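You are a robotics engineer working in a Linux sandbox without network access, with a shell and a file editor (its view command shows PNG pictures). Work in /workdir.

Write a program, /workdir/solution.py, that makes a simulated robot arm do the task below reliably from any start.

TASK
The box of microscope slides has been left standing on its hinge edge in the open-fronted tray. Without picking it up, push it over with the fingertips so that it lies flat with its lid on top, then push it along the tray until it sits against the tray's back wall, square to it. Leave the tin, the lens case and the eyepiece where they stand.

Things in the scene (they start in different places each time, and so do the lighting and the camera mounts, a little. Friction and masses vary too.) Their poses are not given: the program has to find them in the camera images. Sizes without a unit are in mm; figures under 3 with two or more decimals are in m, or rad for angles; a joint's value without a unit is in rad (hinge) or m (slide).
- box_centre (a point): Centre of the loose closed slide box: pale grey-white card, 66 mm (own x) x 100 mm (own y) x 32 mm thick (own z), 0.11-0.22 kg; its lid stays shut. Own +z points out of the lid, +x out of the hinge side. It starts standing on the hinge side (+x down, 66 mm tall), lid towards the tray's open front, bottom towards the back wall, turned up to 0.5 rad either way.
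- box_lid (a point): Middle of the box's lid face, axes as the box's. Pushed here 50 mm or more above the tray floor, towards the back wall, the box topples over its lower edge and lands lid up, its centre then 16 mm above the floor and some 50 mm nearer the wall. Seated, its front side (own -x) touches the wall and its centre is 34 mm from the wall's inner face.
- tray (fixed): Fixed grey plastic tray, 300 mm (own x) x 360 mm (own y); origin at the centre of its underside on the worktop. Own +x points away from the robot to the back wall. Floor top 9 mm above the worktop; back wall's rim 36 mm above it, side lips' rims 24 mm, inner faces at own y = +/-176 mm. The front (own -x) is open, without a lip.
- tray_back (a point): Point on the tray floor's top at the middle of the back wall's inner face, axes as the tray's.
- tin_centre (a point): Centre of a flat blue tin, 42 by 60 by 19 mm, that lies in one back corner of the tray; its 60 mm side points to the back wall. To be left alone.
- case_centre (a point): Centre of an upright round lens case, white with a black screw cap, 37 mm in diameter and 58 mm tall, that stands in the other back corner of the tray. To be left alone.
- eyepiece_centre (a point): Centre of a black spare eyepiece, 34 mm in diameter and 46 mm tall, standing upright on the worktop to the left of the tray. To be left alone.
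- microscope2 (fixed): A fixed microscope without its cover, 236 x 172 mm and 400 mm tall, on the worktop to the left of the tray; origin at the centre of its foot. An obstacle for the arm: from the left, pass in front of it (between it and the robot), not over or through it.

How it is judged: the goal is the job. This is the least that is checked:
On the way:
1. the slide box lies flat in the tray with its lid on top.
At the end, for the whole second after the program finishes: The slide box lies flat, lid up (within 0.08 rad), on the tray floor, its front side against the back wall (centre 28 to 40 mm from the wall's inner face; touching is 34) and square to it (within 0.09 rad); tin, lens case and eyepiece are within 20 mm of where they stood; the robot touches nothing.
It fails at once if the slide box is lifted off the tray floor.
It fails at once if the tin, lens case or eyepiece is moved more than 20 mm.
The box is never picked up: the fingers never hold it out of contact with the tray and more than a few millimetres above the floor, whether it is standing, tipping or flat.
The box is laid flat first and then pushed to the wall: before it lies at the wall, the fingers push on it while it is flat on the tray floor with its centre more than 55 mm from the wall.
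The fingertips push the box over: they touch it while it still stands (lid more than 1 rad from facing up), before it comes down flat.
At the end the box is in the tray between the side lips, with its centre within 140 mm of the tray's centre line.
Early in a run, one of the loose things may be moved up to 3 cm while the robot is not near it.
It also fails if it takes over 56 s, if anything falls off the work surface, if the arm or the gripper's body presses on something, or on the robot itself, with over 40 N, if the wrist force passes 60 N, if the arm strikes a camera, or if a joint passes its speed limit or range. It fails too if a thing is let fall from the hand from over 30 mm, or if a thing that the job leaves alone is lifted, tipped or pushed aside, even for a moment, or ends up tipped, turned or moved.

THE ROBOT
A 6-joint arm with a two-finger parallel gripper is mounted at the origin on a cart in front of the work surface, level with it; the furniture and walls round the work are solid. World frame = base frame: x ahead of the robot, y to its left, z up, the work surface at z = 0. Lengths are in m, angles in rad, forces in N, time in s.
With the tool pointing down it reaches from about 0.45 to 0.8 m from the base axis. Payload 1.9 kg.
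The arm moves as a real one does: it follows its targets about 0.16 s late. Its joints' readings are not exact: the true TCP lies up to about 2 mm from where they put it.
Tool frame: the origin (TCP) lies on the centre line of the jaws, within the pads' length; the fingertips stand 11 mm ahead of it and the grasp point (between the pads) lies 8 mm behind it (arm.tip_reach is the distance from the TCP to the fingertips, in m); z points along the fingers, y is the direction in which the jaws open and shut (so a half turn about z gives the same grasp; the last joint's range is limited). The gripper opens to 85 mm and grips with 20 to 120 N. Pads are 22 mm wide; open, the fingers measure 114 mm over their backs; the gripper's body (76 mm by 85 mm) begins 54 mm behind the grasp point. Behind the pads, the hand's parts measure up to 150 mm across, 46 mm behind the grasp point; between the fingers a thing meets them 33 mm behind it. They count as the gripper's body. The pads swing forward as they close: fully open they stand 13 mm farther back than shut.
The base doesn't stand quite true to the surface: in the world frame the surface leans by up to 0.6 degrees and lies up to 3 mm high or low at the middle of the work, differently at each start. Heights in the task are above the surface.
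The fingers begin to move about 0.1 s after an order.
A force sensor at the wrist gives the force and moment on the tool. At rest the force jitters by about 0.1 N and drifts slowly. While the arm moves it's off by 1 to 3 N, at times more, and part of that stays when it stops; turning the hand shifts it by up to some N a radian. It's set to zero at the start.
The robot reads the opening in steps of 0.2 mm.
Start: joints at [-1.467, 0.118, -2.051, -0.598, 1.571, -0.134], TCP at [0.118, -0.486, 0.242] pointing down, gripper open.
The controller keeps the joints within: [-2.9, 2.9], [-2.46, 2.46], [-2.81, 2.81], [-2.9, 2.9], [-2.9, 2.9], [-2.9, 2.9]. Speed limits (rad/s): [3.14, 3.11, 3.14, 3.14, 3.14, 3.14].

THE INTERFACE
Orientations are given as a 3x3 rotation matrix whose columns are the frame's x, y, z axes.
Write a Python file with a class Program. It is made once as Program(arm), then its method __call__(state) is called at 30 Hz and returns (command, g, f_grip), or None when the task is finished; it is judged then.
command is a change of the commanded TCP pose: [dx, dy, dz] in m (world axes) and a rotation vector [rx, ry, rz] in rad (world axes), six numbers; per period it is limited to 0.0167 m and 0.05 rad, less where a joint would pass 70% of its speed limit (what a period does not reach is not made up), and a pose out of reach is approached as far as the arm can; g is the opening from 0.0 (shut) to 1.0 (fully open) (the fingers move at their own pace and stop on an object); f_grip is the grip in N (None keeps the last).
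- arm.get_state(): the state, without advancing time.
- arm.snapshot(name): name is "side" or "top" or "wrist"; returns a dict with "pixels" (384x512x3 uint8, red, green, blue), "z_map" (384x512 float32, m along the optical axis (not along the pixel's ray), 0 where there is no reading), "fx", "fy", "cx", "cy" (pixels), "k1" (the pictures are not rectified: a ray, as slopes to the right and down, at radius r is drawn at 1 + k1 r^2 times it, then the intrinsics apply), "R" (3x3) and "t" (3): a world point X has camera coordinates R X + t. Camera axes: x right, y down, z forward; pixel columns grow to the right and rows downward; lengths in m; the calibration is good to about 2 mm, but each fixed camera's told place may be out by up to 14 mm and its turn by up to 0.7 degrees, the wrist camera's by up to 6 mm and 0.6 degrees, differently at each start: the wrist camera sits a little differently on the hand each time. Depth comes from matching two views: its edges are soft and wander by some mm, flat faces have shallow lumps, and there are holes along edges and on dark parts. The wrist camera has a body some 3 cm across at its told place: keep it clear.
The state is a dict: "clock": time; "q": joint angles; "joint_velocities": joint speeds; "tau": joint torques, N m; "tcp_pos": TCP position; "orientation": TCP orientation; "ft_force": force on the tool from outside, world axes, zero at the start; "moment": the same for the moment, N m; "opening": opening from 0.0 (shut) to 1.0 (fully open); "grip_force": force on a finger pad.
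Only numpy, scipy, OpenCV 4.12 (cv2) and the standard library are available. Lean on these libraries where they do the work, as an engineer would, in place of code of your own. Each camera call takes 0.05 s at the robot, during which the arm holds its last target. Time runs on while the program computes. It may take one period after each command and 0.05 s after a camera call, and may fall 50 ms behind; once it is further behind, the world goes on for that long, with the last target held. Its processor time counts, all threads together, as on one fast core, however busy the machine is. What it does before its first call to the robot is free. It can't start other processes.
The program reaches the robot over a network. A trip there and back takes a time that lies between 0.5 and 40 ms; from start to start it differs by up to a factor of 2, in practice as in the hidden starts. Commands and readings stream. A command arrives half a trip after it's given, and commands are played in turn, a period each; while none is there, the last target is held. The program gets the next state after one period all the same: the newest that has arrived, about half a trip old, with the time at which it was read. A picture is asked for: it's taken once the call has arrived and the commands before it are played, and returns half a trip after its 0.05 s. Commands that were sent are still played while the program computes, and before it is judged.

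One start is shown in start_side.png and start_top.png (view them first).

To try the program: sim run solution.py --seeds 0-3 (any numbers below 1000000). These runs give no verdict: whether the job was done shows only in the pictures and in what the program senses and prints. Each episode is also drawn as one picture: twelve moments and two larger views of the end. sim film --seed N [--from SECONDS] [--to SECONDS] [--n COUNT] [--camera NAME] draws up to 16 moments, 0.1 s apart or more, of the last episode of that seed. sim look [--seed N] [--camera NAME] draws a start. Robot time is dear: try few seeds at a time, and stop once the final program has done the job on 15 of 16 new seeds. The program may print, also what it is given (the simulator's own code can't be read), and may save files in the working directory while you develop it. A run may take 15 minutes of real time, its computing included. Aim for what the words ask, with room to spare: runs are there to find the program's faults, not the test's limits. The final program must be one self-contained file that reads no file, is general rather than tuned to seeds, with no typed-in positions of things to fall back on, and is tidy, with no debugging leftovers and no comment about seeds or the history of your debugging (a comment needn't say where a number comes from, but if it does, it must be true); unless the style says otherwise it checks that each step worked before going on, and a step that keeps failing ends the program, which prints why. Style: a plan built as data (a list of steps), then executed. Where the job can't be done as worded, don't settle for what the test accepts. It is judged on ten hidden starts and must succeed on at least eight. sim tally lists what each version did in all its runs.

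View /workdir/start_side.png

View /workdir/start_top.png

```bash
cd /workdir; ls -la; sim --help; sim run --help; sim film --help; sim look --help; nproc; python3 -c "import numpy,scipy,cv2;print(numpy.__version__,scipy.__version__)"; python3 -c "import matplotlib"
```

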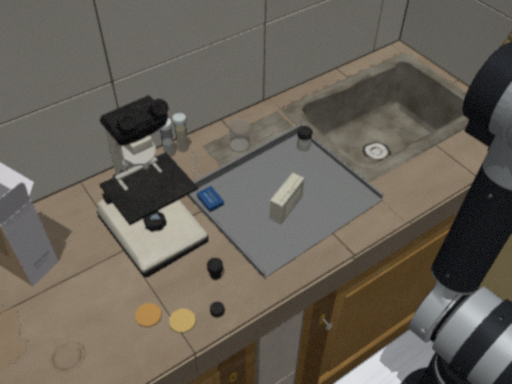

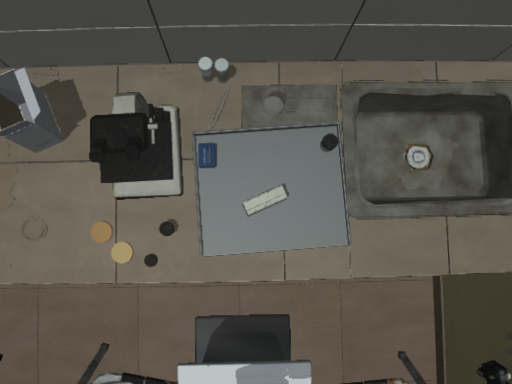

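```text
total 508
drwxr-xr-x  3 agent agent   4096 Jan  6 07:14 .
drwxr-xr-x 23 root  root    4096 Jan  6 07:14 ..
drwxr-xr-x  2 agent agent   4096 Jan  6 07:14 pics
-rw-r--r--  1 agent agent 307961 Jan  1  1970 start_side.png
-rw-r--r--  1 agent agent 192793 Jan  1  1970 start_top.png
usage: sim [-h] {run,look,film,tally} ...

positional arguments:
  {run,look,film,tally}

options:
  -h, --help            show this help message and exit
usage: sim run [-h] [--seeds SEEDS] [--film] program

positional arguments:
  program

options:
  -h, --help     show this help message and exit
  --seeds SEEDS
  --film
usage: sim film [-h] [--seed SEED] [--from START] [--to STOP] [--n N]
                [--camera CAMERA]

options:
  -h, --help       show this help message and exit
  --seed SEED
  --from START
  --to STOP
  --n N
  --camera CAMERA
usage: sim look [-h] [--seed SEED] [--camera CAMERA]

options:
  -h, --help       show this help message and exit
  --seed SEED
  --camera CAMERA
4
2.3.5 1.16.1
Traceback (most recent call last):
  File "<string>", line 1, in <module>
    import matplotlib
ModuleNotFoundError: No module named 'matplotlib'
```

```bash
cd /workdir; mkdir -p dev; cat > dev/cap.py <<'E'
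import numpy as np, pickle, time, os
class Program:
    def __init__(s, arm):
        s.arm=arm
        print([a for a in dir(arm) if not a.startswith('_')], arm.tip_reach)
        st=arm.get_state(); print(st)
        d={n:arm.snapshot(n) for n in ("top","side","wrist")}
        d['state']=st
        for n in ("top","side","wrist"):
            c=d[n]; print(n,c['fx'],c['fy'],c['cx'],c['cy'],c['k1'],-np.array(c['R']).T@c['t'],c['R'])
        pickle.dump(d,open('/workdir/dev/cap_%d.pkl'%(time.time_ns()),'wb'))
    def __call__(s,state): return None
E
sim run dev/cap.py --seeds 0-7; ls dev pics
```

```text
seed 0: ran (1.5 s)
  peaks (forces smoothed over 0.04 s; joint_speed as a share of its limit): {'wrist_N': 0.01, 'joint_speed': 0.0}
  printed:
    ['PlanningError', 'get_state', 'snapshot', 'tip_reach'] 0.011
    {'clock': 0.0, 'q': array([-1.46701328,  0.11819534, -2.05135356, -0.59755449,  1.57080005,
           -0.13403851]), 'joint_velocities': array([ 1.78127059e-03, -1.12681914e-03, -3.67326255e-03, -1.09011511e-03,
           -2.97439323e-03,  4.63656270e-05]), 'tau': array([ 1.46585218e-02, -1.83941559e+01,  1.84032358e+01, -4.45564047e+00,
           -1.16669918e-02,  2.41423205e-02]), 'tcp_pos': array([ 0.11777111, -0.4856966 ,  0.24180077]), 'orientation': array([[ 2.35585991e-01, -9.71853500e-01, -1.20418725e-04],
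           [-9.71852783e-01, -2.35585965e-01,  1.19202214e-03],
           [-1.18683985e-03, -1.63794445e-04, -9.99999282e-01]]), 'ft_force': array([0., 0., 0.]), 'moment': array([-8.41128989e-05, -1.18349536e-03,  7.15908651e-04]), 'grip_force': 0.0, 'opening': 1.0011475409836064}
    top 573.4460762751836 573.4460762751836 251.7883358564606 173.72210771622045 -0.11682934763213103 [ 4.64573975e-01 -4.08526495e-04  1.37182583e+00] [[-0.00302275 -0.99998574 -0.00440239]
     [-0.99509287  0.0034433  -0.09888542]
     [ 0.09889917  0.00408189 -0.99508909]]
    side 573.4316256058388 573.4316256058388 253.24945453719712 194.0535360840877 0.007189308352624487 [-0.15226487  0.488976    1.03803064] [[-0.59231909 -0.8055589  -0.01526283]
     [-0.59529634  0.45032353 -0.66545547]
     [ 0.54293679 -0.38507607 -0.74628149]]
    wrist 351.887626929406 351.887626929406 259.1302074947461 191.19497204012006 -0.0895633651597143 [ 0.12520892 -0.56315555  0.37299543] [[-0.97199802 -0.23498606 -0.00118591]
     [-0.22429142  0.92623163  0.30296587]
     [-0.07009433  0.29474821 -0.95300067]]
seed 1: ran (1.52 s)
  peaks (forces smoothed over 0.04 s; joint_speed as a share of its limit): {'wrist_N': 0.02, 'joint_speed': 0.0}
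  printed:
    ['PlanningError', 'get_state', 'snapshot', 'tip_reach'] 0.011
    {'clock': 0.0, 'q': array([-1.46700339,  0.11821473, -2.05137717, -0.59757258,  1.570803  ,
           -0.13399091]), 'joint_velocities': array([-0.00086087,  0.0007175 , -0.00339854, -0.00084972,  0.0040748 ,
            0.00325791]), 'tau': array([  0.21807057, -18.583923  ,  18.38125058,  -4.44197164,
             0.06305686,   0.05625516]), 'tcp_pos': array([ 0.11777597, -0.48568994,  0.24178433]), 'orientation': array([[ 2.35549336e-01, -9.71862385e-01, -1.20071198e-04],
           [-9.71861638e-01, -2.35549305e-01,  1.21709770e-03],
           [-1.21113416e-03, -1.69993963e-04, -9.99999252e-01]]), 'ft_force': array([0., 0., 0.]), 'moment': array([0.01371738, 0.0091444 , 0.00516886]), 'grip_force': 0.0, 'opening': 1.0011475409836064}
    top 573.4460762751836 573.4460762751836 251.7883358564606 173.72210771622045 -0.11682934763213103 [4.65466860e-01 2.99913524e-04 1.35908418e+00] [[-1.89751681e-02 -9.99819779e-01  5.93466725e-04]
     [-9.97572270e-01  1.88927280e-02 -6.70270970e-02]
     [ 6.70038051e-02 -1.86387638e-03 -9.97750979e-01]]
    side 573.4316256058388 573.4316256058388 253.24945453719712 194.0535360840877 0.007189308352624487 [-0.12586234  0.49948617  1.06207034] [[-0.60939278 -0.79285991  0.00368795]
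     [-0.60274655  0.46023956 -0.65182525]
     [ 0.51510877 -0.3994405  -0.75836024]]
    wrist 351.887626929406 351.887626929406 259.1302074947461 191.19497204012006 -0.0895633651597143 [ 0.12520617 -0.56315705  0.3729953 ] [[-0.97199994 -0.2349781  -0.00118409]
     [-0.22428318  0.92623312  0.30296742]
     [-0.07009396  0.29474988 -0.95300018]]
seed 2: ran (1.51 s)
  peaks (forces smoothed over 0.04 s; joint_speed as a share of its limit): {'wrist_N': 0.01, 'joint_speed': 0.0}
  printed:
    ['PlanningError', 'get_state', 'snapshot', 'tip_reach'] 0.011
    {'clock': 0.0, 'q': array([-1.46696966,  0.1182117 , -2.05136721, -0.59755608,  1.57078606,
           -0.13397648]), 'joint_velocities': array([-0.00107043, -0.00150631,  0.00241728,  0.00149819,  0.00230891,
           -0.00293844]), 'tau': array([-2.99554496e-02, -1.85018600e+01,  1.84111573e+01, -4.45812171e+00,
           -8.04693491e-03, -4.36465049e-02]), 'tcp_pos': array([ 0.1177888 , -0.48568664,  0.24178682]), 'orientation': array([[ 2.35568092e-01, -9.71857837e-01, -1.37329772e-04],
           [-9.71857085e-01, -2.35568082e-01,  1.21883553e-03],
           [-1.21688537e-03, -1.53653848e-04, -9.99999248e-01]]), 'ft_force': array([0., 0., 0.]), 'moment': array([-0.00021058,  0.00199284,  0.00150278]), 'grip_force': 0.0, 'opening': 1.0011475409836064}
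    top 573.4460762751836 573.4460762751836 251.7883358564606 173.72210771622045 -0.11682934763213103 [ 0.44504854 -0.02147719  1.39515079] [[-0.0305652  -0.9994225  -0.01484704]
     [-0.99434929  0.03191414 -0.10124709]
     [ 0.10166245  0.0116685  -0.99475052]]
    side 573.4316256058388 573.4316256058388 253.24945453719712 194.0535360840877 0.007189308352624487 [-0.12920045  0.49146951  1.05475424] [[-0.57592    -0.81691991 -0.03095175]
     [-0.59918844  0.4475725  -0.66381629]
     [ 0.5561379  -0.36375915 -0.74725492]]
    wrist 351.887626929406 351.887626929406 259.1302074947461 191.19497204012006 -0.0895633651597143 [ 0.12521071 -0.56315324  0.37299878] [[-0.97199775 -0.23498717 -0.00118631]
     [-0.22429263  0.9262315   0.30296538]
     [-0.07009419  0.29474775 -0.95300082]]
seed 3: ran (1.53 s)
  peaks (forces smoothed over 0.04 s; joint_speed as a share of its limit): {'wrist_N': 0.01, 'joint_speed': 0.0}
  printed:
    ['PlanningError', 'get_state', 'snapshot', 'tip_reach'] 0.011
    {'clock': 0.0, 'q': array([-1.46698193,  0.11821093, -2.05139246, -0.59755857,  1.57083147,
           -0.13400036]), 'joint_velocities': array([-0.0017724 ,  0.00199202, -0.00027929,  0.00193894, -0.00089929,
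           -0.00209411]), 'tau': array([-1.97613227e-01, -1.86934831e+01,  1.51446930e+01, -4.38558284e+00,
            1.36874820e-02, -8.70910006e-03]), 'tcp_pos': array([ 0.11779151, -0.48567818,  0.24177629]), 'orientation': array([[ 2.35579374e-01, -9.71855107e-01, -9.44279675e-05],
           [-9.71854330e-01, -2.35579307e-01,  1.24540664e-03],
           [-1.23260008e-03, -2.01621888e-04, -9.99999220e-01]]), 'ft_force': array([0., 0., 0.]), 'moment': array([-0.01079894,  0.00169141,  0.0082323 ]), 'grip_force': 0.0, 'opening': 1.0011475409836064}
    top 573.4460762751836 573.4460762751836 251.7883358564606 173.72210771622045 -0.11682934763213103 [ 0.44804992 -0.01571688  1.38563354] [[-1.21632758e-02 -9.99923778e-01 -2.11975438e-03]
     [-9.95633447e-01  1.23072520e-02 -9.25341554e-02]
     [ 9.25531906e-02  9.84979914e-04 -9.95707255e-01]]
    side 573.4316256058388 573.4316256058388 253.24945453719712 194.0535360840877 0.007189308352624487 [-0.16340006  0.49688282  1.04295343] [[-0.53883315 -0.84221098  0.01842543]
     [-0.62953337  0.38803888 -0.67313711]
     [ 0.55977368 -0.37430801 -0.73928813]]
    wrist 351.887626929406 351.887626929406 259.1302074947461 191.19497204012006 -0.0895633651597143 [ 0.12521286 -0.56315287  0.37299091] [[-0.97199651 -0.23499227 -0.00118953]
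     [-0.22429782  0.92622748  0.30297385]
     [-0.07009474  0.29475633 -0.95299813]]
seed 4: ran (1.53 s)
  peaks (forces smoothed over 0.04 s; joint_speed as a share of its limit): {'wrist_N': 0.01, 'joint_speed': 0.0}
  printed:
    ['PlanningError', 'get_state', 'snapshot', 'tip_reach'] 0.011
    {'clock': 0.0, 'q': array([-1.46699775,  0.11821637, -2.05137857, -0.5975444 ,  1.57080732,
           -0.13400154]), 'joint_velocities': array([-0.00043612,  0.0009689 , -0.00111654, -0.00166132, -0.00183984,
            0.00079865]), 'tau': array([  0.16187774, -18.71554983,  15.12006603,  -4.42673139,
            -0.05447117,  -0.03315084]), 'tcp_pos': array([ 0.11777894, -0.48568265,  0.24177687]), 'orientation': array([[ 2.35565142e-01, -9.71858554e-01, -1.19016026e-04],
           [-9.71857769e-01, -2.35565104e-01,  1.24860235e-03],
           [-1.24150090e-03, -1.78460541e-04, -9.99999213e-01]]), 'ft_force': array([0., 0., 0.]), 'moment': array([ 0.00191565, -0.0035829 ,  0.0167662 ]), 'grip_force': 0.0, 'opening': 1.0011475409836064}
    top 573.4460762751836 573.4460762751836 251.7883358564606 173.72210771622045 -0.11682934763213103 [ 4.65993775e-01 -1.01228893e-03  1.35498762e+00] [[-0.03804882 -0.9992565   0.00622325]
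     [-0.9947157   0.03728016 -0.09566018]
     [ 0.09535705 -0.00983012 -0.9953946 ]]
    side 573.4316256058388 573.4316256058388 253.24945453719712 194.0535360840877 0.007189308352624487 [-0.13975508  0.49929324  1.06371478] [[-0.56624523 -0.82397434  0.02079973]
     [-0.62121903  0.41005215 -0.6677905 ]
     [ 0.54171327 -0.39105437 -0.74405861]]
    wrist 351.887626929406 351.887626929406 259.1302074947461 191.19497204012006 -0.0895633651597143 [ 0.12520796 -0.56315543  0.37299065] [[-0.97199967 -0.23497922 -0.00118559]
     [-0.22428413  0.92623038  0.30297509]
     [-0.07009472  0.2947576  -0.95299774]]
seed 5: ran (1.5 s)
  peaks (forces smoothed over 0.04 s; joint_speed as a share of its limit): {'wrist_N': 0.02, 'joint_speed': 0.0}
  printed:
    ['PlanningError', 'get_state', 'snapshot', 'tip_reach'] 0.011
    {'clock': 0.0, 'q': array([-1.46698647,  0.11819185, -2.05137693, -0.59758539,  1.57081221,
           -0.13402432]), 'joint_velocities': array([ 1.18577566e-03,  4.06573474e-03, -1.35036832e-03, -3.42201957e-03,
            1.19331639e-03,  3.08599002e-05]), 'tau': array([-1.48978488e-02, -1.86202986e+01,  1.83505634e+01, -4.40764694e+00,
           -7.66035844e-02,  2.80942941e-02]), 'tcp_pos': array([ 0.11778648, -0.48569104,  0.2417985 ]), 'orientation': array([[ 2.35598261e-01, -9.71850528e-01, -1.07213617e-04],
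           [-9.71849824e-01, -2.35598221e-01,  1.18232173e-03],
           [-1.17429933e-03, -1.74357408e-04, -9.99999295e-01]]), 'ft_force': array([0., 0., 0.]), 'moment': array([-0.01613564, -0.00567508, -0.00137659]), 'grip_force': 0.0, 'opening': 1.0011475409836064}
    top 573.4460762751836 573.4460762751836 251.7883358564606 173.72210771622045 -0.11682934763213103 [ 0.43523821 -0.01654999  1.38283953] [[-0.02519944 -0.99965995 -0.00670631]
     [-0.99376628  0.02577851 -0.10846219]
     [ 0.10859818  0.00393132 -0.99407795]]
    side 573.4316256058388 573.4316256058388 253.24945453719712 194.0535360840877 0.007189308352624487 [-0.12788907  0.47891735  1.05041686] [[-0.58223861 -0.81258715 -0.02646367]
     [-0.61024242  0.45829836 -0.64619409]
     [ 0.53721727 -0.36008989 -0.76271415]]
    wrist 351.887626929406 351.887626929406 259.1302074947461 191.19497204012006 -0.0895633651597143 [ 0.12520901 -0.5631534   0.3729987 ] [[-0.97199785 -0.23498674 -0.00118581]
     [-0.22429214  0.92623189  0.30296456]
     [-0.07009432  0.29474687 -0.95300109]]
seed 6: ran (1.51 s)
  peaks (forces smoothed over 0.04 s; joint_speed as a share of its limit): {'wrist_N': 0.02, 'joint_speed': 0.0}
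  printed:
    ['PlanningError', 'get_state', 'snapshot', 'tip_reach'] 0.011
    {'clock': 0.0, 'q': array([-1.46702149,  0.11819229, -2.05138417, -0.59756612,  1.57077784,
           -0.13397967]), 'joint_velocities': array([-0.00190423,  0.0033227 ,  0.00028961, -0.00290952, -0.00145649,
            0.00099997]), 'tau': array([  0.13927332, -18.64472647,  15.15843796,  -4.37364588,
             0.05823617,   0.02699874]), 'tcp_pos': array([ 0.1177615 , -0.48568912,  0.24179089]), 'orientation': array([[ 2.35520829e-01, -9.71869291e-01, -1.44146813e-04],
           [-9.71868554e-01, -2.35520829e-01,  1.20556002e-03],
           [-1.20559634e-03, -1.43842742e-04, -9.99999263e-01]]), 'ft_force': array([0., 0., 0.]), 'moment': array([ 0.00199576, -0.01079823,  0.00744577]), 'grip_force': 0.0, 'opening': 1.0011475409836064}
    top 573.4460762751836 573.4460762751836 251.7883358564606 173.72210771622045 -0.11682934763213103 [ 0.44914673 -0.02381148  1.39366398] [[ 2.69599397e-02 -9.99636507e-01 -1.24970273e-04]
     [-9.95645127e-01 -2.68411323e-02 -8.92767282e-02]
     [ 8.92409224e-02  2.53132126e-03 -9.96006852e-01]]
    side 573.4316256058388 573.4316256058388 253.24945453719712 194.0535360840877 0.007189308352624487 [-0.14526712  0.49533613  1.07143804] [[-5.57203909e-01 -8.30375682e-01 -1.77008584e-04]
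     [-6.27365939e-01  4.21118667e-01 -6.55035150e-01]
     [ 5.43999801e-01 -3.64877097e-01 -7.55598386e-01]]
    wrist 351.887626929406 351.887626929406 259.1302074947461 191.19497204012006 -0.0895633651597143 [ 0.12520641 -0.56315496  0.37299133] [[-0.97199962 -0.23497941 -0.00118527]
     [-0.22428431  0.92623075  0.30297385]
     [-0.07009478  0.2947563  -0.95299813]]
seed 7: ran (1.51 s)
  peaks (forces smoothed over 0.04 s; joint_speed as a share of its limit): {'wrist_N': 0.02, 'joint_speed': 0.0}
  printed:
    ['PlanningError', 'get_state', 'snapshot', 'tip_reach'] 0.011
    {'clock': 0.0, 'q': array([-1.46700401,  0.11821186, -2.05138195, -0.59759232,  1.57081011,
           -0.13401838]), 'joint_velocities': array([-0.00144415,  0.00048921,  0.00018891,  0.00068755,  0.003324  ,
           -0.00207275]), 'tau': array([ -0.10701683, -18.46818206,  18.36949296,  -4.32030033,
            -0.05693605,  -0.08413242]), 'tcp_pos': array([ 0.11777742, -0.48569231,  0.2417878 ]), 'orientation': array([[ 2.35575422e-01, -9.71856064e-01, -1.11154584e-04],
           [-9.71855338e-01, -2.35575383e-01,  1.20010523e-03],
           [-1.19251483e-03, -1.74689121e-04, -9.99999274e-01]]), 'ft_force': array([0., 0., 0.]), 'moment': array([ 0.0127249 , -0.00443536, -0.01174895]), 'grip_force': 0.0, 'opening': 1.0011475409836064}
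    top 573.4460762751836 573.4460762751836 251.7883358564606 173.72210771622045 -0.11682934763213103 [ 0.44716498 -0.00676998  1.35787918] [[-0.01236816 -0.99976347  0.01788944]
     [-0.99553923  0.01063842 -0.09374687]
     [ 0.09353438 -0.01896911 -0.99543533]]
    side 573.4316256058388 573.4316256058388 253.24945453719712 194.0535360840877 0.007189308352624487 [-0.15744127  0.47180007  1.03347724] [[-0.54267853 -0.83992465  0.00515622]
     [-0.62427212  0.39922236 -0.67149522]
     [ 0.56194691 -0.36762493 -0.74099095]]
    wrist 351.887626929406 351.887626929406 259.1302074947461 191.19497204012006 -0.0895633651597143 [ 0.12521601 -0.56315546  0.37299588] [[-0.97199705 -0.23499004 -0.00118685]
     [-0.22429554  0.92623084  0.30296525]
     [-0.07009452  0.29474754 -0.95300086]]
8 run
dev:
cap.py
cap_1799219685505334415.pkl
cap_1799219685517591294.pkl
cap_1799219685562522826.pkl
cap_1799219685723403291.pkl
cap_1799219689709132872.pkl
cap_1799219689732215248.pkl
cap_1799219689813722536.pkl
cap_1799219690210335660.pkl

pics:
```

```bash
cd /workdir; cat > dev/v.py <<'E'
import numpy as np, pickle, glob, cv2
def cloud(c):
    h,w=c['z_map'].shape
    u,v=np.meshgrid(np.arange(w),np.arange(h))
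    xd=(u-c['cx'])/c['fx']; yd=(v-c['cy'])/c['fy']
    x,y=xd.copy(),yd.copy()
    for _ in range(8):
        s=1+c['k1']*(x*x+y*y); x,y=xd/s,yd/s
    z=c['z_map']
    P=np.stack([x*z,y*z,z],-1)
    return (P-c['t'])@c['R'], z>0
if __name__=='__main__':
    rows=[]
    for f in sorted(glob.glob('dev/cap_*.pkl')):
        d=pickle.load(open(f,'rb')); c=d['top']
        P,ok=cloud(c)
        hm=cv2.applyColorMap(np.clip((P[...,2]+.02)/.11*255,0,255).astype(np.uint8),cv2.COLORMAP_TURBO); hm[~ok]=0
        im=c['pixels'][...,::-1]
        rows.append(cv2.resize(np.hstack([im[60:300,130:400],hm[60:300,130:400]]),None,fx=1.7,fy=1.7,interpolation=cv2.INTER_NEAREST))
    cv2.imwrite('dev/a.png',np.vstack([np.hstack(rows[i:i+2]) for i in range(0,8,2)]))
E
python3 dev/v.py
```

View /workdir/dev/a.png

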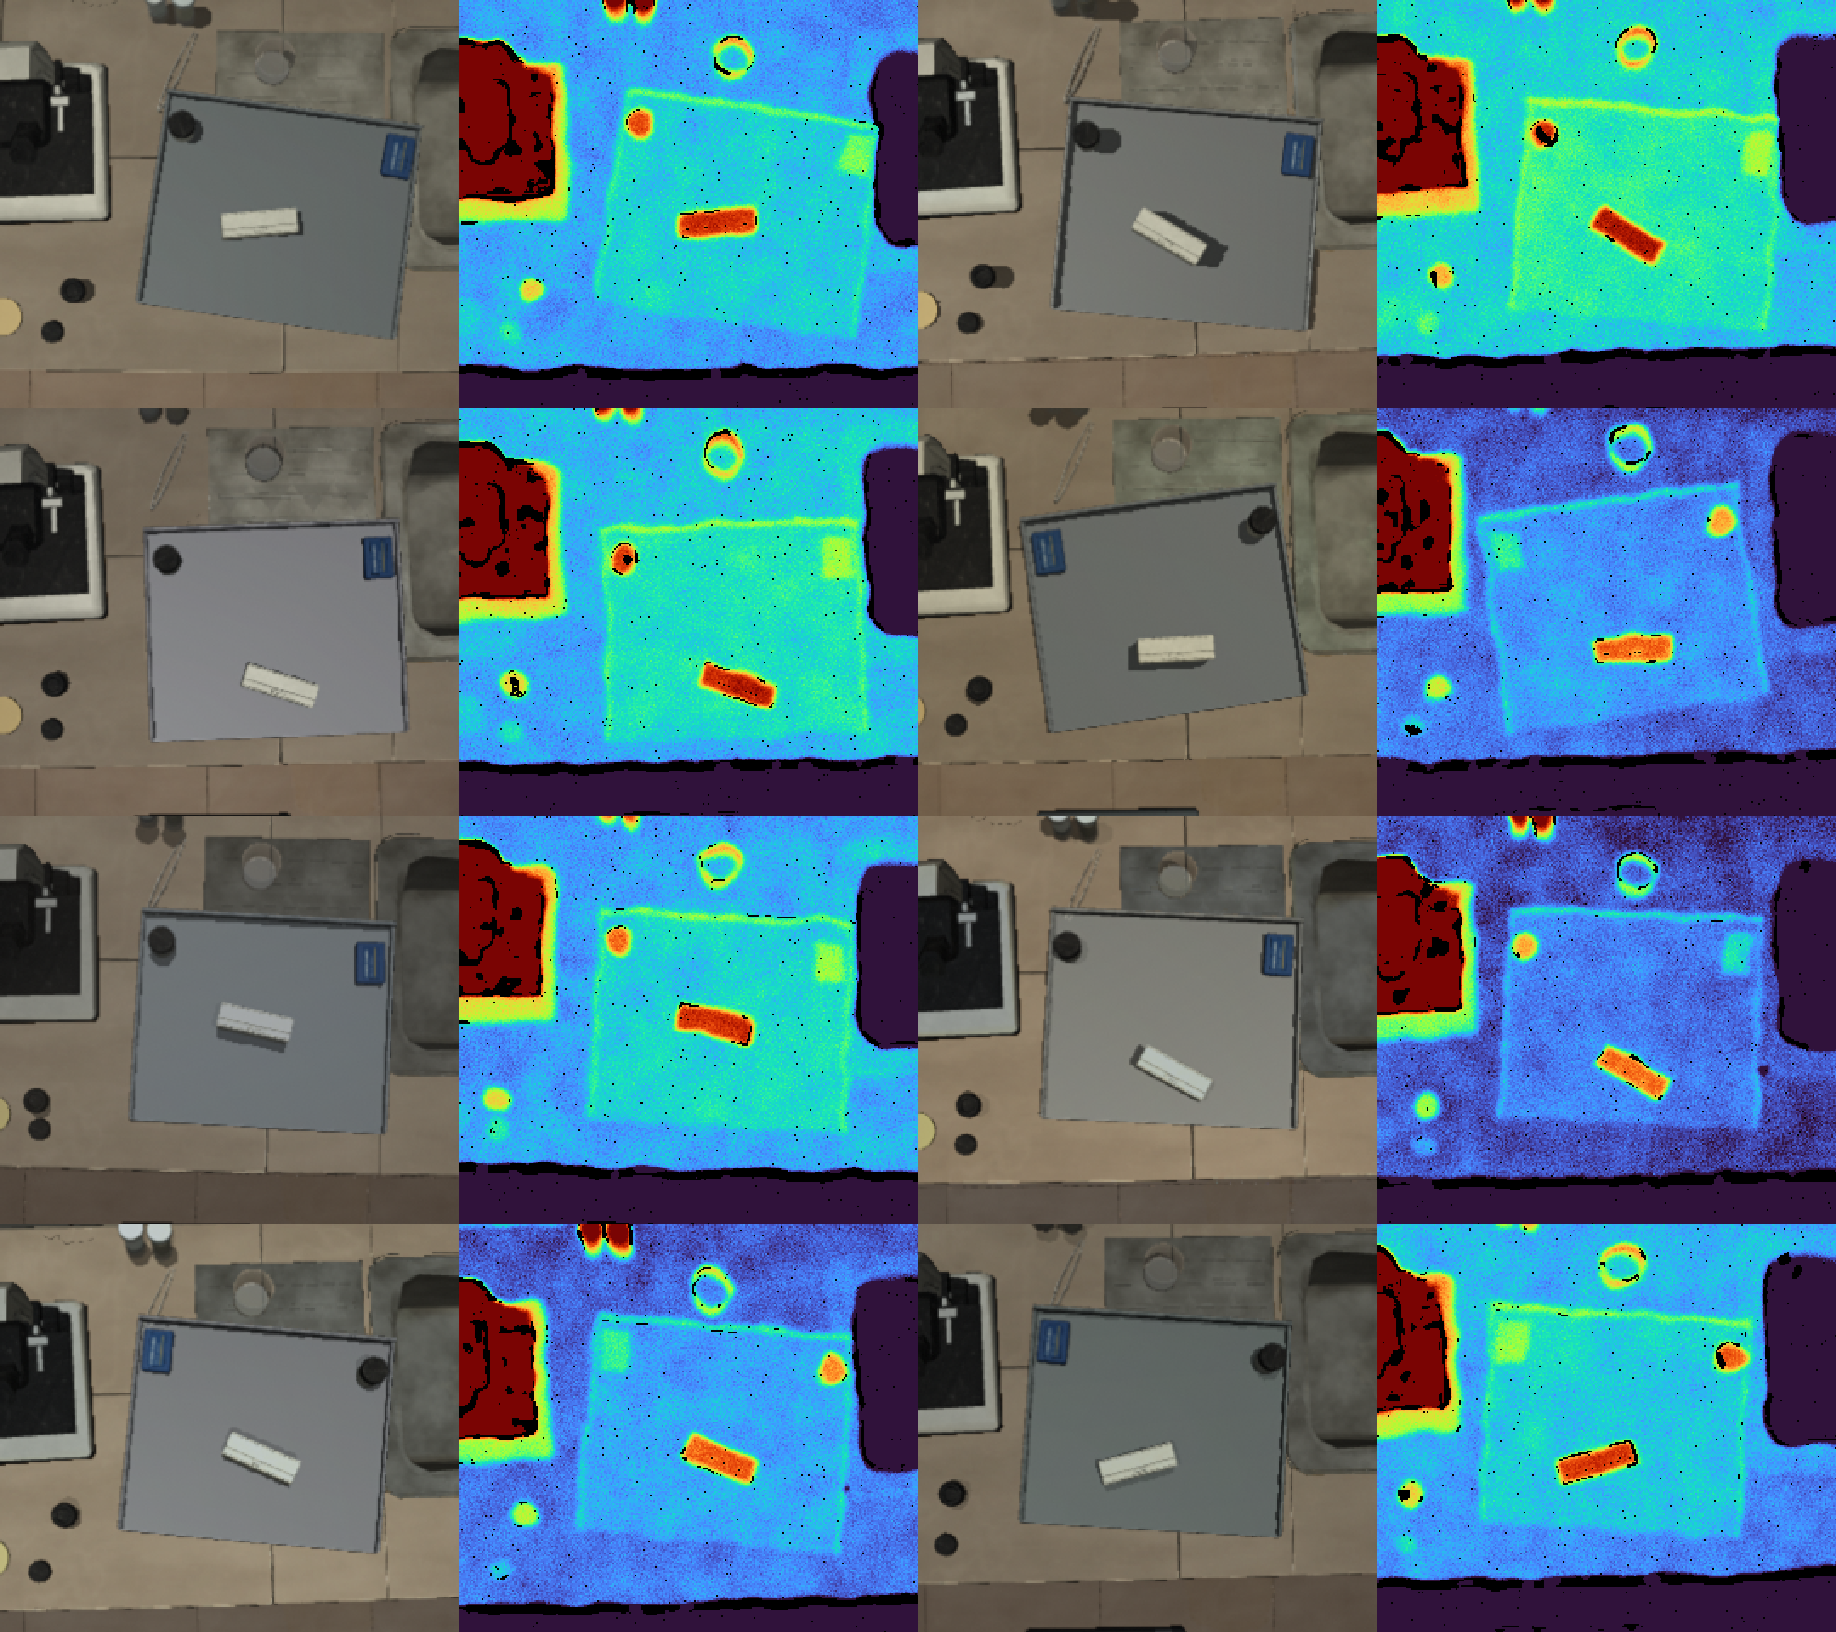

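```bash
cd /workdir; cat > dev/cap2.py <<'E'
import numpy as np, pickle, time
from scipy.spatial.transform import Rotation as Ro
def tool(yaw,pitch):
    return Ro.from_euler('z',yaw)*Ro.from_euler('y',-pitch)*Ro.from_matrix(np.diag([1.,-1,-1]))
class Program:
    def __init__(s, arm):
        s.arm=arm; s.st=arm.get_state(); s.p=s.st['tcp_pos'].copy(); s.R=Ro.from_matrix(s.st['orientation']); s.gen=s.run()
    def move(s,p,R,T,arc=False):
        p0,R0=s.p.copy(),s.R; rv=(R*R0.inv()).as_rotvec(); n=int(T*30); p=np.array(p)
        for i in range(1,n+1):
            u=i/n; u=u*u*(3-2*u)
            q=p0+(p-p0)*u
            if arc:
                a=np.arctan2(p0[1],p0[0])*(1-u)+u*np.arctan2(p[1],p[0]); r=np.hypot(*p0[:2])*(1-u)+u*np.hypot(*p[:2]); q[:2]=r*np.cos(a),r*np.sin(a)
            Rn=Ro.from_rotvec(rv*u)*R0
            c=np.r_[q-s.p,(Rn*s.R.inv()).as_rotvec()]; s.p,s.R=q,Rn
            yield c
        for i in range(18):
            if i%3==0: print(i,np.round((s.st['tcp_pos']-s.p)*1e3,1),np.round(s.st['ft_force'],1))
            yield np.zeros(6)
        print(s.st['q'],(Ro.from_matrix(s.st['orientation'])*s.R.inv()).as_rotvec())
    def run(s):
        d={'top':s.arm.snapshot('top'),'w':[],'st':[]}
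        for k,(p,pi) in enumerate([((.53,-.05,.25),.25),((.55,-.05,.18),.25),((.52,-.05,.12),.25)]):
            yield from s.move(p,tool(0,pi),3 if k==0 else 1,k==0)
            d['w'].append(s.arm.snapshot('wrist')); d['st'].append(s.st)
        d['top2']=s.arm.snapshot('top'); d['side']=s.arm.snapshot('side')
        pickle.dump(d,open('/workdir/dev/w_%d.pkl'%(time.time_ns()),'wb'))
    def __call__(s,state):
        s.st=state; c=next(s.gen,None)
        return None if c is None else (c,0.6,None)
E
sim run dev/cap2.py --seeds 0-2
cat > dev/v2.py <<'E'
import numpy as np, pickle, glob, cv2,sys
sys.path.insert(0,'dev')
from v import cloud
rows=[]
for f in sorted(glob.glob('dev/w_*.pkl'))[:2]:
    d=pickle.load(open(f,'rb'))
    a=[];b=[]
    for c in d['w']:
        P,ok=cloud(c)
        hm=cv2.applyColorMap(np.clip((P[...,2]+.02)/.11*255,0,255).astype(np.uint8),cv2.COLORMAP_TURBO); hm[~ok]=0
        a.append(c['pixels'][...,::-1]); b.append(hm); print(c['z_map'][ok].min())
    rows+= [np.hstack(a),np.hstack(b)]
cv2.imwrite('dev/a.png',np.vstack(rows))
E
python3 dev/v2.py
```

View /workdir/dev/a.png

```text
seed 0: ran (8.51 s)
  peaks (forces smoothed over 0.04 s; joint_speed as a share of its limit): {'wrist_N': 0.48, 'joint_speed': 0.19}
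  printed:
    0 [-0.7 -6.5  1.1] [-1.  -0.3  0.4]
    3 [-0.1 -2.   0.8] [-1.5 -0.5 -0.8]
    6 [ 0.  -0.7  0.7] [-1.1 -0.5 -0.2]
    9 [ 0.1 -0.6  0.7] [-1.3 -0.8 -0.3]
    12 [ 0.  -0.5  0.6] [-1.3 -0.6 -0.1]
    15 [ 0.  -0.5  0.6] [-1.3 -0.8 -0.2]
    [-0.24487393  0.18883201 -2.18885983 -1.05100418  1.63095784 -0.23710128] [-5.97591718e-05 -1.26925639e-03 -3.98281151e-04]
    0 [-2.  -0.2  5.2] [-0.9 -0.6 -0.4]
    3 [-1.  -0.1  1.2] [-1.2 -0.6 -0.9]
    6 [-0.5 -0.1  0.4] [-1.2 -0.6 -0.3]
    9 [-0.3 -0.2  0.7] [-1.3 -0.5 -0.4]
    12 [-0.2 -0.2  0.8] [-1.6 -0.6 -0.3]
    15 [-0.2 -0.2  0.7] [-1.2 -0.7 -0.2]
    [-0.23474328  0.42603984 -2.2118331  -1.31122209  1.62847698 -0.22774031] [-8.17033227e-05 -7.34289886e-04  6.51157995e-05]
    0 [2.5 2.1 4.7] [-1.3 -0.7 -0.5]
    3 [0.6 1.5 1.2] [-1.7 -0.5 -0.9]
    6 [0.3 0.8 0.6] [-1.3 -0.6 -0.5]
    9 [0.3 0.2 0.9] [-0.9 -0.5  0. ]
    12 [ 0.3 -0.1  1. ] [-1.2 -0.5 -0.2]
    15 [ 0.2 -0.3  1. ] [-1.2 -0.6  0.1]
    [-0.24966168  0.59491945 -2.34680149 -1.61523576  1.63180933 -0.2419826 ] [-0.00052265 -0.00166613 -0.00025207]
seed 1: ran (8.56 s)
  peaks (forces smoothed over 0.04 s; joint_speed as a share of its limit): {'wrist_N': 0.48, 'joint_speed': 0.19}
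  printed:
    0 [-0.8 -7.   1.2] [-0.3  1.  -0.1]
    3 [-0.2 -2.3  0.8] [0.1 1.2 0.3]
    6 [ 0.  -0.8  0.7] [ 0.2  1.1 -0.1]
    9 [ 0.1 -0.6  0.7] [0.  0.8 0.2]
    12 [ 0.  -0.5  0.6] [0.2 0.8 0.2]
    15 [ 0.  -0.5  0.6] [ 0.   0.8 -0.1]
    [-0.2449078   0.18879388 -2.18886223 -1.05100892  1.63097527 -0.2371505 ] [-6.53828052e-05 -1.31261737e-03 -3.80264749e-04]
    0 [-2.1 -0.2  5.6] [0.6 1.2 0.3]
    3 [-1.  -0.1  1.4] [0.6 1.1 0.1]
    6 [-0.5 -0.1  0.4] [0.  0.7 0.2]
    9 [-0.3 -0.2  0.6] [-0.1  0.9  0.4]
    12 [-0.2 -0.2  0.8] [0.1 0.9 0.5]
    15 [-0.2 -0.2  0.7] [-0.   1.   0.1]
    [-0.2347304   0.42597385 -2.21187074 -1.31122359  1.62848973 -0.22777287] [-8.46829252e-05 -7.66196905e-04  1.12618265e-04]
    0 [2.7 2.1 5.2] [0.8 1.6 0.4]
    3 [0.7 1.5 1.4] [ 0.3  0.7 -0. ]
    6 [0.2 0.9 0.6] [0.4 1.2 0.1]
    9 [0.3 0.2 0.9] [0.1 0.7 0.6]
    12 [ 0.3 -0.1  1. ] [0.1 1.1 0.3]
    15 [ 0.2 -0.2  1. ] [0.1 1.2 0.2]
    [-0.24964307  0.59484753 -2.34683981 -1.61526447  1.63182373 -0.2420071 ] [-0.00053056 -0.00172997 -0.00020626]
seed 2: ran (8.52 s)
  peaks (forces smoothed over 0.04 s; joint_speed as a share of its limit): {'wrist_N': 0.49, 'joint_speed': 0.19}
  printed:
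    0 [-0.7 -6.5  1.1] [-0.6  0.1  0.3]
    3 [-0.1 -2.1  0.8] [0.1 0.3 0.4]
    6 [ 0.  -0.7  0.7] [-0.1  0.1 -0.2]
    9 [ 0.  -0.6  0.7] [-0.   0.   0.3]
    12 [ 0.  -0.6  0.6] [0.  0.  0.1]
    15 [ 0.  -0.5  0.6] [-0.  -0.1  0. ]
    [-0.24488983  0.188795   -2.18890683 -1.05103288  1.63095945 -0.23713181] [-7.03594760e-05 -1.28778959e-03 -3.84209247e-04]
    0 [-2.  -0.2  5.2] [0.7 0.  0.7]
    3 [-1.  -0.1  1.2] [ 0.4  0.6 -0.1]
    6 [-0.5 -0.2  0.4] [-0.1  0.2  0.1]
    9 [-0.3 -0.2  0.7] [-0.4  0.4 -0.2]
    12 [-0.2 -0.2  0.8] [-0.1  0.2  0. ]
    15 [-0.2 -0.2  0.7] [-0.   0.3  0.1]
    [-0.23475328  0.42595505 -2.21190606 -1.31127134  1.62848661 -0.22778328] [-9.74757775e-05 -7.95865910e-04  9.90683018e-05]
    0 [2.5 2.1 4.7] [-0.6  0.  -0.4]
    3 [0.6 1.5 1.3] [-0.2 -0.  -0.2]
    6 [0.2 0.8 0.6] [-0.4 -0.2 -0.1]
    9 [0.3 0.2 0.9] [ 0.1  0.3 -0. ]
    12 [ 0.3 -0.1  1. ] [ 0.2  0.4 -0. ]
    15 [ 0.2 -0.3  1. ] [-0.   0.3  0.1]
    [-0.2497043   0.59490501 -2.34689961 -1.61530516  1.63182433 -0.24204684] [-0.00052099 -0.00165586 -0.00022885]
seed 0 drawn, picture: /workdir/pics/film_11_0.png
seed 1 drawn, picture: /workdir/pics/film_11_1.png
seed 2 drawn, picture: /workdir/pics/film_11_2.png
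3 run
0.07396096
0.07374319
0.07336635
0.074918576
0.07477533
0.0748191
```

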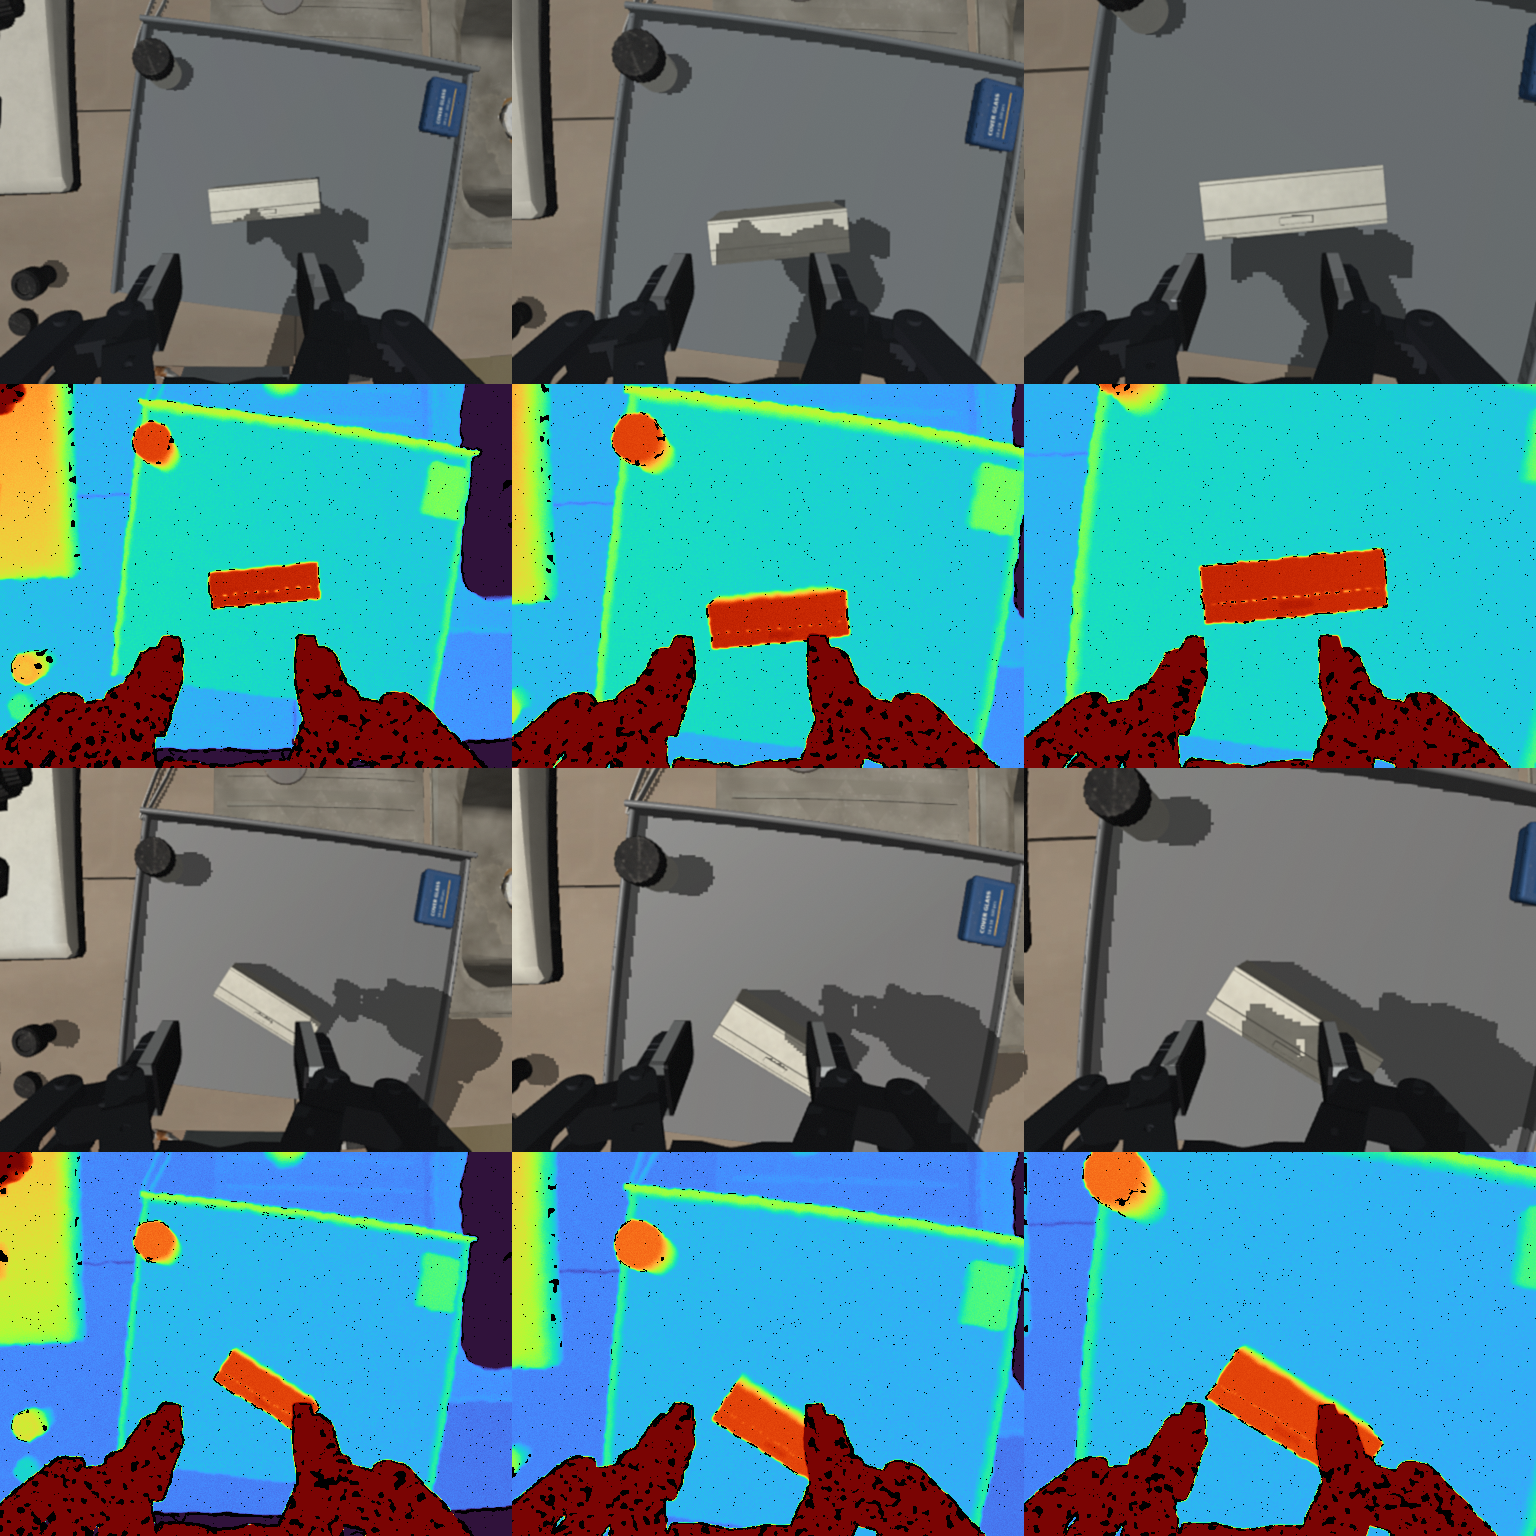

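```bash
cd /workdir; cat > dev/v3.py <<'E'
import numpy as np, pickle, glob, cv2,sys
sys.path.insert(0,'dev')
from v import cloud
rows=[]
for f in sorted(glob.glob('dev/w_*.pkl')):
    d=pickle.load(open(f,'rb'))
    for c,st in zip(d['w'],d['st']):
        P,ok=cloud(c); W=P[ok]
        T=(W-st['tcp_pos'])@st['orientation']*1e3
        m=(T[:,2]<25)&(T[:,2]>-70)&(abs(T[:,0])<40)
        F=T[m]
        out=[]
        for sg in (1,-1):
            G=F[(F[:,1]*sg>15)&(F[:,2]>-20)]
            H=G[G[:,2]<2]
            out.append((np.percentile(G[:,2],[97,99]).round(1),np.percentile(H[:,0],[75,90]).round(1),np.median(H[H[:,0]<4][:,1]).round(1)))
        fl=W[(abs(W[:,0]-.66)<.03)&(abs(W[:,1]+.05)<.08)&(W[:,2]<.02)]
        print(st['opening'].__round__(3),out,np.median(fl[:,2]))
    ims=[]
    for a,b in ((0,2),(1,2),(1,0)):
        im=np.full((500,600,3),255,np.uint8)
        for k in range(-70,71,10):
            cv2.line(im,(300+5*k,0),(300+5*k,500),(200,200,200) if k else (0,0,255)); cv2.line(im,(0,350+5*k),(600,350+5*k),(200,200,200) if k else (0,0,255))
        u=(300+5*F[:,a]).astype(int).clip(0,599); v=(350+5*F[:,b]).astype(int).clip(0,499); im[v,u]=0; ims.append(im)
    rows.append(np.hstack(ims))
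cv2.imwrite('dev/a.png',np.vstack(rows))
E
python3 dev/v3.py
```

View /workdir/dev/a.png

View /workdir/pics/film_11_0.png

```text
0.6 [(array([13.5, 19.6]), array([7.5, 7.9]), np.float64(36.5)), (array([11.9, 17.6]), array([7.1, 7.5]), np.float64(-24.0))] 0.013529809923809987
0.6 [(array([11.8, 20. ]), array([7.5, 7.9]), np.float64(36.7)), (array([ 8.8, 18.8]), array([7.1, 7.5]), np.float64(-23.9))] 0.01324409844038673
0.6 [(array([14.5, 19.1]), array([7.5, 7.9]), np.float64(28.2)), (array([13.4, 18.4]), array([7. , 7.4]), np.float64(-24.0))] 0.012876972356046991
0.6 [(array([15.4, 21.7]), array([6. , 6.4]), np.float64(35.2)), (array([12.7, 19.1]), array([6. , 6.5]), np.float64(-25.2))] 0.007212247231563121
0.6 [(array([14.5, 21.4]), array([6.2, 6.5]), np.float64(34.8)), (array([ 9.1, 17.4]), array([5.9, 6.4]), np.float64(-25.1))] 0.006990119940439839
0.6 [(array([15.1, 21.9]), array([6. , 6.4]), np.float64(35.4)), (array([12.4, 18.1]), array([6. , 6.5]), np.float64(-25.3))] 0.006761239192384317
0.6 [(array([12.5, 21.1]), array([8.2, 8.5]), np.float64(31.0)), (array([ 9.1, 17.6]), array([7.4, 7.9]), np.float64(-30.1))] 0.0069983754308705175
0.6 [(array([11.1, 19.8]), array([8.2, 8.6]), np.float64(31.1)), (array([10.7, 15.6]), array([7.5, 8. ]), np.float64(-30.1))] 0.007168730805078729
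0.6 [(array([20.3, 22.9]), array([8. , 8.5]), np.float64(31.0)), (array([12.4, 20.1]), array([7.3, 8. ]), np.float64(-30.2))] 0.007157453219384211
```

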